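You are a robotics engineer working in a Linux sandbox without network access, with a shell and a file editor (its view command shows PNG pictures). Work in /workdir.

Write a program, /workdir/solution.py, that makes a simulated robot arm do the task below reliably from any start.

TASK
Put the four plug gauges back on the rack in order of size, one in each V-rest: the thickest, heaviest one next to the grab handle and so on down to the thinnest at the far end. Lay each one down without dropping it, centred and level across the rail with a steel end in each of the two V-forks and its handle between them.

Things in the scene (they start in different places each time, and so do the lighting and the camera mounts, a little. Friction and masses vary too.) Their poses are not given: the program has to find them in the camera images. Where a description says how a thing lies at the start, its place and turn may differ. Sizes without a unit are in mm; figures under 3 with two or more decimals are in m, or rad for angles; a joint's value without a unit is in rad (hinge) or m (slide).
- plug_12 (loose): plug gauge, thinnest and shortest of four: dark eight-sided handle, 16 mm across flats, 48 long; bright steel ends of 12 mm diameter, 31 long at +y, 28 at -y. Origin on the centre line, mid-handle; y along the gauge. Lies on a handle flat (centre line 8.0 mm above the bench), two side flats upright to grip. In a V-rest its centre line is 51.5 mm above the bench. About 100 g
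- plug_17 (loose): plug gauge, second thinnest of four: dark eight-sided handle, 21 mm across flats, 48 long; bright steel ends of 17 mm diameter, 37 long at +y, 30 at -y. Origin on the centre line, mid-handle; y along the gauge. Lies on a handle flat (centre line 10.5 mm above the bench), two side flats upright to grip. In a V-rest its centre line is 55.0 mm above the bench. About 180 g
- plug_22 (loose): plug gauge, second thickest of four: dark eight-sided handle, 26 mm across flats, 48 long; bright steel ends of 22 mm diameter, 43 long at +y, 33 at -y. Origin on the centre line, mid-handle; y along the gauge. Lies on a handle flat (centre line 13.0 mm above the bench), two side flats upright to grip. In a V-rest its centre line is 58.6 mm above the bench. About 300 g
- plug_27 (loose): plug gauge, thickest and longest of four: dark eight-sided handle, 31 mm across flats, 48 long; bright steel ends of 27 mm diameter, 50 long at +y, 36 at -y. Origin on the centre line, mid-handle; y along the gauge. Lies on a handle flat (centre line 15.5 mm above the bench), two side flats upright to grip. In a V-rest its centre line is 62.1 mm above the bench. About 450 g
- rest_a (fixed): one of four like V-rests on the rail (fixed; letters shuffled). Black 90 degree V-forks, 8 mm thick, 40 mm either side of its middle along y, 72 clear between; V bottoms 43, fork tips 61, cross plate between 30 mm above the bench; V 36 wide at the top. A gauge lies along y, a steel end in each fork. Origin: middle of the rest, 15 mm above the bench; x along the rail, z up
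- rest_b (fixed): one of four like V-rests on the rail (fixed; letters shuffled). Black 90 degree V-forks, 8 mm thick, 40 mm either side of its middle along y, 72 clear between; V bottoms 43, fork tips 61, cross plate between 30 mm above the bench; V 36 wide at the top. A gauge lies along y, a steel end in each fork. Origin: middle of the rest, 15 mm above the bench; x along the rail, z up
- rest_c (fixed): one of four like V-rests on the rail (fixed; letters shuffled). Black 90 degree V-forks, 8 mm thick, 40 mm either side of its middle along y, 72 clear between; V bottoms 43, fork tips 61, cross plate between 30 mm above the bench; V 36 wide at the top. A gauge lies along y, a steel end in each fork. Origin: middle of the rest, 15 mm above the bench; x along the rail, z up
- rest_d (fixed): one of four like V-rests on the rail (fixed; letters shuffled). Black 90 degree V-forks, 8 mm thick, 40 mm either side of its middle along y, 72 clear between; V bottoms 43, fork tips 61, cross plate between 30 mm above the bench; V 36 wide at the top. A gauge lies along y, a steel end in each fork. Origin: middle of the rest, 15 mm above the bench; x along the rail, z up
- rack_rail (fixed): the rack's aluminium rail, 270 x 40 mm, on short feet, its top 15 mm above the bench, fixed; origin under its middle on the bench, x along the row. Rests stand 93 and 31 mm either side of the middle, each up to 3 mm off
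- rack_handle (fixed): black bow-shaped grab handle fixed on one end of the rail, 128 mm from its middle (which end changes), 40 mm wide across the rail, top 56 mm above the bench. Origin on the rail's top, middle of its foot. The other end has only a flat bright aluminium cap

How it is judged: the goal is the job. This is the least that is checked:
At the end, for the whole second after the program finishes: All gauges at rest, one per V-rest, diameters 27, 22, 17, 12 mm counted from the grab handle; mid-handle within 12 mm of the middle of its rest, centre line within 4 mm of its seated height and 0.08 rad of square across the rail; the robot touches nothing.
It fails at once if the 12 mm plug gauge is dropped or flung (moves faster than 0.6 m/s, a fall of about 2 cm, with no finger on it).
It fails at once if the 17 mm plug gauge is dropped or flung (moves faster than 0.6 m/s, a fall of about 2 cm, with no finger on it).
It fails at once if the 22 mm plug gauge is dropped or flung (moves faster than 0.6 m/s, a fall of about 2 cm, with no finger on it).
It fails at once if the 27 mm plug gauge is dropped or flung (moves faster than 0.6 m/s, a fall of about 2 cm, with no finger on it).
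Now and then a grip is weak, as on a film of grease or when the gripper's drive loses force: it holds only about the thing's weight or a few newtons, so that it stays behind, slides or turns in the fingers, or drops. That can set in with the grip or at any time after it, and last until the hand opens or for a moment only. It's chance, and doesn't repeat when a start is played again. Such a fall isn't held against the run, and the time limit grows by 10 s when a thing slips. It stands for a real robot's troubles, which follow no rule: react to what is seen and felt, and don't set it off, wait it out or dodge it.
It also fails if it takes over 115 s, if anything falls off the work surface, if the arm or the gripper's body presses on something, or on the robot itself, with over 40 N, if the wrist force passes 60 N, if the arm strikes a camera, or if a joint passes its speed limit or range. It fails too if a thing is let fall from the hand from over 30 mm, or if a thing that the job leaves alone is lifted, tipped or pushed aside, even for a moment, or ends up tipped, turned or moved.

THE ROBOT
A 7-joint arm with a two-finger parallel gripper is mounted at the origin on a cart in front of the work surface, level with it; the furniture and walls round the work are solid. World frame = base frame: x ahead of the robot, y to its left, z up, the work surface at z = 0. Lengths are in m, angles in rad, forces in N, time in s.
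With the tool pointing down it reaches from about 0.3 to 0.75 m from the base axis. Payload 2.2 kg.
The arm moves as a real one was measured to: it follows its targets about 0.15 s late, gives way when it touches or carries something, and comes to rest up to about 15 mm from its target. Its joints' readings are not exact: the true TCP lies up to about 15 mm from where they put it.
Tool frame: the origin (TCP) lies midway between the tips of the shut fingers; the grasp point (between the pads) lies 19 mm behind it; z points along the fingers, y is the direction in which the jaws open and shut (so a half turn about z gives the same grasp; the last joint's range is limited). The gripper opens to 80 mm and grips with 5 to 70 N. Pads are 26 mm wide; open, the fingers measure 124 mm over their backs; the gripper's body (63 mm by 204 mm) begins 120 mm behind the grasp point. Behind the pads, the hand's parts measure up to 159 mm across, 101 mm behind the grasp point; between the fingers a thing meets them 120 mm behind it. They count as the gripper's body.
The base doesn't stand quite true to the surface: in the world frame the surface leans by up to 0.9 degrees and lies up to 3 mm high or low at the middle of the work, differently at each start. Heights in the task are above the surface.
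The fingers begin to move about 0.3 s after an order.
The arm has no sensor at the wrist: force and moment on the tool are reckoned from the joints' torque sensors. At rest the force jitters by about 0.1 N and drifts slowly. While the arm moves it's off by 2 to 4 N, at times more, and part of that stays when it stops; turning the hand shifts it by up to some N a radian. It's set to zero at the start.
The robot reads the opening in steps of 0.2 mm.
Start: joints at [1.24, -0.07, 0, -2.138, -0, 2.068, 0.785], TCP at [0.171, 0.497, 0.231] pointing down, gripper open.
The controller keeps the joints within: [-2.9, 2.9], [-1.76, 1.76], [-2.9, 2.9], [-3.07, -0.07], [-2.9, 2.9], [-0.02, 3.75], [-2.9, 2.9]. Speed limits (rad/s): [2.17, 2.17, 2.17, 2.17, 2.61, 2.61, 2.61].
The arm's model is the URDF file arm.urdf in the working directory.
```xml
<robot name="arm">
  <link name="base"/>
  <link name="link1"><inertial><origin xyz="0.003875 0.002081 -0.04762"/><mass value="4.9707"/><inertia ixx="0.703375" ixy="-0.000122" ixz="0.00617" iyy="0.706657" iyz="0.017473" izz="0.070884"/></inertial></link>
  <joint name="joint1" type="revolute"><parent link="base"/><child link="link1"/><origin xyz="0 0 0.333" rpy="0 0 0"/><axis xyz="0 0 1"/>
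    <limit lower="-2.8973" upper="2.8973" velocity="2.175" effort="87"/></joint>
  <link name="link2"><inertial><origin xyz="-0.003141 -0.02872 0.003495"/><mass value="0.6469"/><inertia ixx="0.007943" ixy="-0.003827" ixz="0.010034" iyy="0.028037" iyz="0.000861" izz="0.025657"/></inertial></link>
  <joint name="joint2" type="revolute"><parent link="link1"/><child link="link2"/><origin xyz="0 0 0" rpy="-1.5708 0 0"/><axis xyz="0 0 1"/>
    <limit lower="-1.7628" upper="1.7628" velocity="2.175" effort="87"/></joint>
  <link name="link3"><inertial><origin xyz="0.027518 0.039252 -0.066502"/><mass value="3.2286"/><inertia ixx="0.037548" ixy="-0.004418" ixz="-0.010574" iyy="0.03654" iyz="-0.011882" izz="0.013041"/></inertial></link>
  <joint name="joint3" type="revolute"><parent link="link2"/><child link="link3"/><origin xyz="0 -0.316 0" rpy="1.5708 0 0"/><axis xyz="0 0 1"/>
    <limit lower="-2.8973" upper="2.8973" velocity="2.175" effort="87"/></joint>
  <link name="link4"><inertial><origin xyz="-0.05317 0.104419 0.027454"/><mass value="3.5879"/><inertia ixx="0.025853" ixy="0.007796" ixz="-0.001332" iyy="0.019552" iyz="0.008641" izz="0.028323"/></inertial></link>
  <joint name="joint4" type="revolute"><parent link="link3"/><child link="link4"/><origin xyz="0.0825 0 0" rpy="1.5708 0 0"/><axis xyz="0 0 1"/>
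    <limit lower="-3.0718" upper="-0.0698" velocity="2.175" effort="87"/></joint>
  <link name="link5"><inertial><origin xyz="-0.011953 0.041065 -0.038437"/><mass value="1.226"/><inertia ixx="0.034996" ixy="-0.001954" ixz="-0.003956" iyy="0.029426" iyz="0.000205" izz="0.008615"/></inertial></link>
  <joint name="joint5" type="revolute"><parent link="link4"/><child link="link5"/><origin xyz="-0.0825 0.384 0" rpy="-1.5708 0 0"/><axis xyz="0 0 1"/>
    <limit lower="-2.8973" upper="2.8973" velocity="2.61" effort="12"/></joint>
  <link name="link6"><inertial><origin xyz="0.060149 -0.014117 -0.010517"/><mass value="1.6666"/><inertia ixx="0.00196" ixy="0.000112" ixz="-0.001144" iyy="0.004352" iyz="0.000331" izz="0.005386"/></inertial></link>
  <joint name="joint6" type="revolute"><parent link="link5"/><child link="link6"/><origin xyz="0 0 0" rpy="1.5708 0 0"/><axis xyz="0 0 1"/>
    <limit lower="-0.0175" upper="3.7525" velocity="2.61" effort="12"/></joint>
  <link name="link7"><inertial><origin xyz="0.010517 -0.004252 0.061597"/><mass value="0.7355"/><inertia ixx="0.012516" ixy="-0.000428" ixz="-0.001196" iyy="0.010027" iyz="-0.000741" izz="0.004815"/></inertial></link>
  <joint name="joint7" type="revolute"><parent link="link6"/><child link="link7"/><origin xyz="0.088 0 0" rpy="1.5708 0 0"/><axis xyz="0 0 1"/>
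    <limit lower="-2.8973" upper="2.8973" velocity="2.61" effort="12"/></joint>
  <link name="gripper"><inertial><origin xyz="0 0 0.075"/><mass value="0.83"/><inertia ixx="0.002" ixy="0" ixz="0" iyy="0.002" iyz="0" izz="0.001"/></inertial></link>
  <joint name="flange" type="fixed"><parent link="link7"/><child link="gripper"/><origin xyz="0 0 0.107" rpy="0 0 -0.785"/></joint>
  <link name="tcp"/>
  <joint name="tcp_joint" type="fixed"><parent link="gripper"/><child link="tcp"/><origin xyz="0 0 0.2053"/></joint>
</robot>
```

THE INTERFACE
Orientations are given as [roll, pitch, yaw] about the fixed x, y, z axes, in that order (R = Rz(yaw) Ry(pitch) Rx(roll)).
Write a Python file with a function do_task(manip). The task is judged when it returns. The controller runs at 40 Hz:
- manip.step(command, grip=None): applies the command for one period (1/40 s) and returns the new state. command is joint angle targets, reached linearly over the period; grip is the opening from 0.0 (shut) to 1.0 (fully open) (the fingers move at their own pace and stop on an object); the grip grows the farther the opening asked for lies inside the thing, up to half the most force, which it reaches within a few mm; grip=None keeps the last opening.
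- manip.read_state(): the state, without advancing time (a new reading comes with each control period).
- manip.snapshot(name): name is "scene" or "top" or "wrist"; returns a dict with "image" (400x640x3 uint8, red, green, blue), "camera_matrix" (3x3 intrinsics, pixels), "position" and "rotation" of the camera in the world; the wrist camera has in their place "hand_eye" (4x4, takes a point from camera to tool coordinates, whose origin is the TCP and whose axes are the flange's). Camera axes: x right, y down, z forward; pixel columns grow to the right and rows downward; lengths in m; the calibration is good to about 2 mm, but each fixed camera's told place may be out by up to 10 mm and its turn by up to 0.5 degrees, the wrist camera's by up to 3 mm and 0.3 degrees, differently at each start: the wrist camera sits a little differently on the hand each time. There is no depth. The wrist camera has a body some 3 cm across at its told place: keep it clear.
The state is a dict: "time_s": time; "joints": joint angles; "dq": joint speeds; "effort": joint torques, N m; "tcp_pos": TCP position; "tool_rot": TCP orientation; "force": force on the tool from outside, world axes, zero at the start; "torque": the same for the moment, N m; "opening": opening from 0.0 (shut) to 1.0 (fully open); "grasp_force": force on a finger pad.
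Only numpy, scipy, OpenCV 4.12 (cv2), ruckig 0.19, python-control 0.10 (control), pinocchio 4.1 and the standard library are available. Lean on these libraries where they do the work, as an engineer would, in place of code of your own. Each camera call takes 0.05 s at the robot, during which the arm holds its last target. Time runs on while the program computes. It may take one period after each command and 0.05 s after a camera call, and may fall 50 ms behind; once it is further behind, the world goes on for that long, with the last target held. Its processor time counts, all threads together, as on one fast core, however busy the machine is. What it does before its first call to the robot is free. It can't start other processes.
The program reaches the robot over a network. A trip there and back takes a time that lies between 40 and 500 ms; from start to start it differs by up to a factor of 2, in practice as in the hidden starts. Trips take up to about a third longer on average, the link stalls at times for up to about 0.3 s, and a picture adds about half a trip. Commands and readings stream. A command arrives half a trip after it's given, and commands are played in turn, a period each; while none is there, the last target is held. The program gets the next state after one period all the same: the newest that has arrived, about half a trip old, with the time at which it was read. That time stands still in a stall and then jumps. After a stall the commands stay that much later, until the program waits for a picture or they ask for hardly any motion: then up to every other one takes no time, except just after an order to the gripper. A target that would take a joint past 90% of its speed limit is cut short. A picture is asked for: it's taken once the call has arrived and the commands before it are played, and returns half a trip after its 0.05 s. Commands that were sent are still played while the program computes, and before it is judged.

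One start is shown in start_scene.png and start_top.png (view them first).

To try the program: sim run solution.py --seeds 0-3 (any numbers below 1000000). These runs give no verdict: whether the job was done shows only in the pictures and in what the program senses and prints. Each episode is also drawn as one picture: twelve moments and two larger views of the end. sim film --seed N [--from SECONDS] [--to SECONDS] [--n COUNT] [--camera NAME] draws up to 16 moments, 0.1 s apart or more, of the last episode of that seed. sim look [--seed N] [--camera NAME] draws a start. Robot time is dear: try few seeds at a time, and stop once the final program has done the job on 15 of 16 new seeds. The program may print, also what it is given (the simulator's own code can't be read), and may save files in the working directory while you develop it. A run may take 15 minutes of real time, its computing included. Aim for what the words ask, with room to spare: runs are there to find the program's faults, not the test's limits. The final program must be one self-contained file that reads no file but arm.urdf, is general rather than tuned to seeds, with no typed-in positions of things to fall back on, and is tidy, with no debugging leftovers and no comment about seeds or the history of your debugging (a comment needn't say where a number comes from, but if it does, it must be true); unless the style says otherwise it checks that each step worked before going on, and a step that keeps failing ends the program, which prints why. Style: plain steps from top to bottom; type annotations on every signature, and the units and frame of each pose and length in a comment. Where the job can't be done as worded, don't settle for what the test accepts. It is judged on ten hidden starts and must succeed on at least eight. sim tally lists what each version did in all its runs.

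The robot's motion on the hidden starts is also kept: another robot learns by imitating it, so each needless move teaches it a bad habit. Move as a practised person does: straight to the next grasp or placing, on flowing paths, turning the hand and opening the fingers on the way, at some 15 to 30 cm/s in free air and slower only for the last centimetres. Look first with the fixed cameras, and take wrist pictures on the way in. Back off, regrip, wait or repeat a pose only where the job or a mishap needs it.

View /workdir/start_scene.png

View /workdir/start_top.png

```bash
cd /workdir; ls -la; sim --help; sim run --help; sim look --help; sim film --help; nproc; python -V
```

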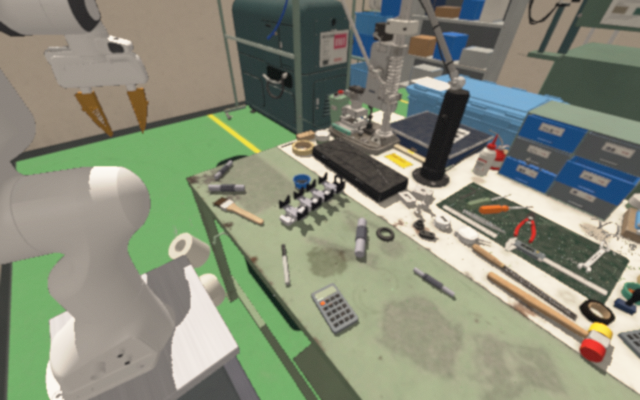

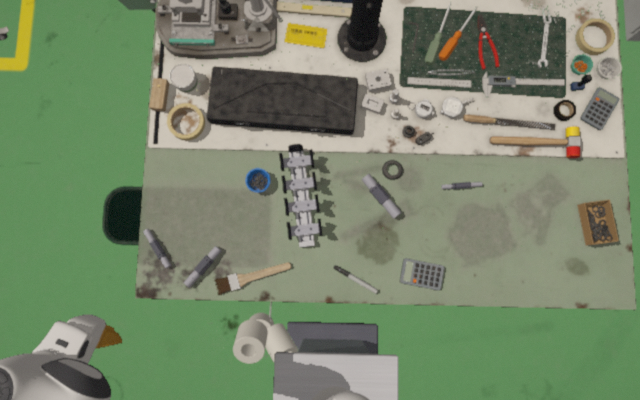

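```text
total 724
drwxr-xr-x  3 agent agent   4096 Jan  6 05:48 .
drwxr-xr-x 23 root  root    4096 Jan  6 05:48 ..
-rw-r--r--  1 agent agent   3568 Jan  1  1970 arm.urdf
drwxr-xr-x  2 agent agent   4096 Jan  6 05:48 pics
-rw-r--r--  1 agent agent 362282 Jan  1  1970 start_scene.png
-rw-r--r--  1 agent agent 357328 Jan  1  1970 start_top.png
usage: sim [-h] {run,look,film,tally} ...

positional arguments:
  {run,look,film,tally}

options:
  -h, --help            show this help message and exit
usage: sim run [-h] [--seeds SEEDS] [--film] program

positional arguments:
  program

options:
  -h, --help     show this help message and exit
  --seeds SEEDS
  --film
usage: sim look [-h] [--seed SEED] [--camera CAMERA]

options:
  -h, --help       show this help message and exit
  --seed SEED
  --camera CAMERA
usage: sim film [-h] [--seed SEED] [--from START] [--to STOP] [--n N]
                [--camera CAMERA]

options:
  -h, --help       show this help message and exit
  --seed SEED
  --from START
  --to STOP
  --n N
  --camera CAMERA
4
Python 3.13.15
```

```bash
cd /workdir; for s in 0 1 2 3 4 5; do sim look --seed $s --camera top; done; sim look --seed 0 --camera wrist; sim look --seed 0; ls pics; sim tally; python -c "import matplotlib, PIL"
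```

```text
picture: /workdir/pics/look_1.png
picture: /workdir/pics/look_2.png
picture: /workdir/pics/look_3.png
picture: /workdir/pics/look_4.png
picture: /workdir/pics/look_5.png
picture: /workdir/pics/look_6.png
picture: /workdir/pics/look_7.png
picture: /workdir/pics/look_8.png
look_1.png
look_2.png
look_3.png
look_4.png
look_5.png
look_6.png
look_7.png
look_8.png
no runs yet
```

```bash
cd /workdir; python -c "
import cv2,numpy as np
im=[cv2.imread(f'pics/look_{i}.png') for i in range(1,9)]
print([i.shape for i in im])
cv2.imwrite('m.png',np.vstack([np.hstack(im[i:i+2]) for i in (0,2,4)]))
"
```

View /workdir/m.png

View /workdir/pics/look_7.png

```text
[(400, 640, 3), (400, 640, 3), (400, 640, 3), (400, 640, 3), (400, 640, 3), (400, 640, 3), (400, 640, 3), (400, 640, 3)]
```

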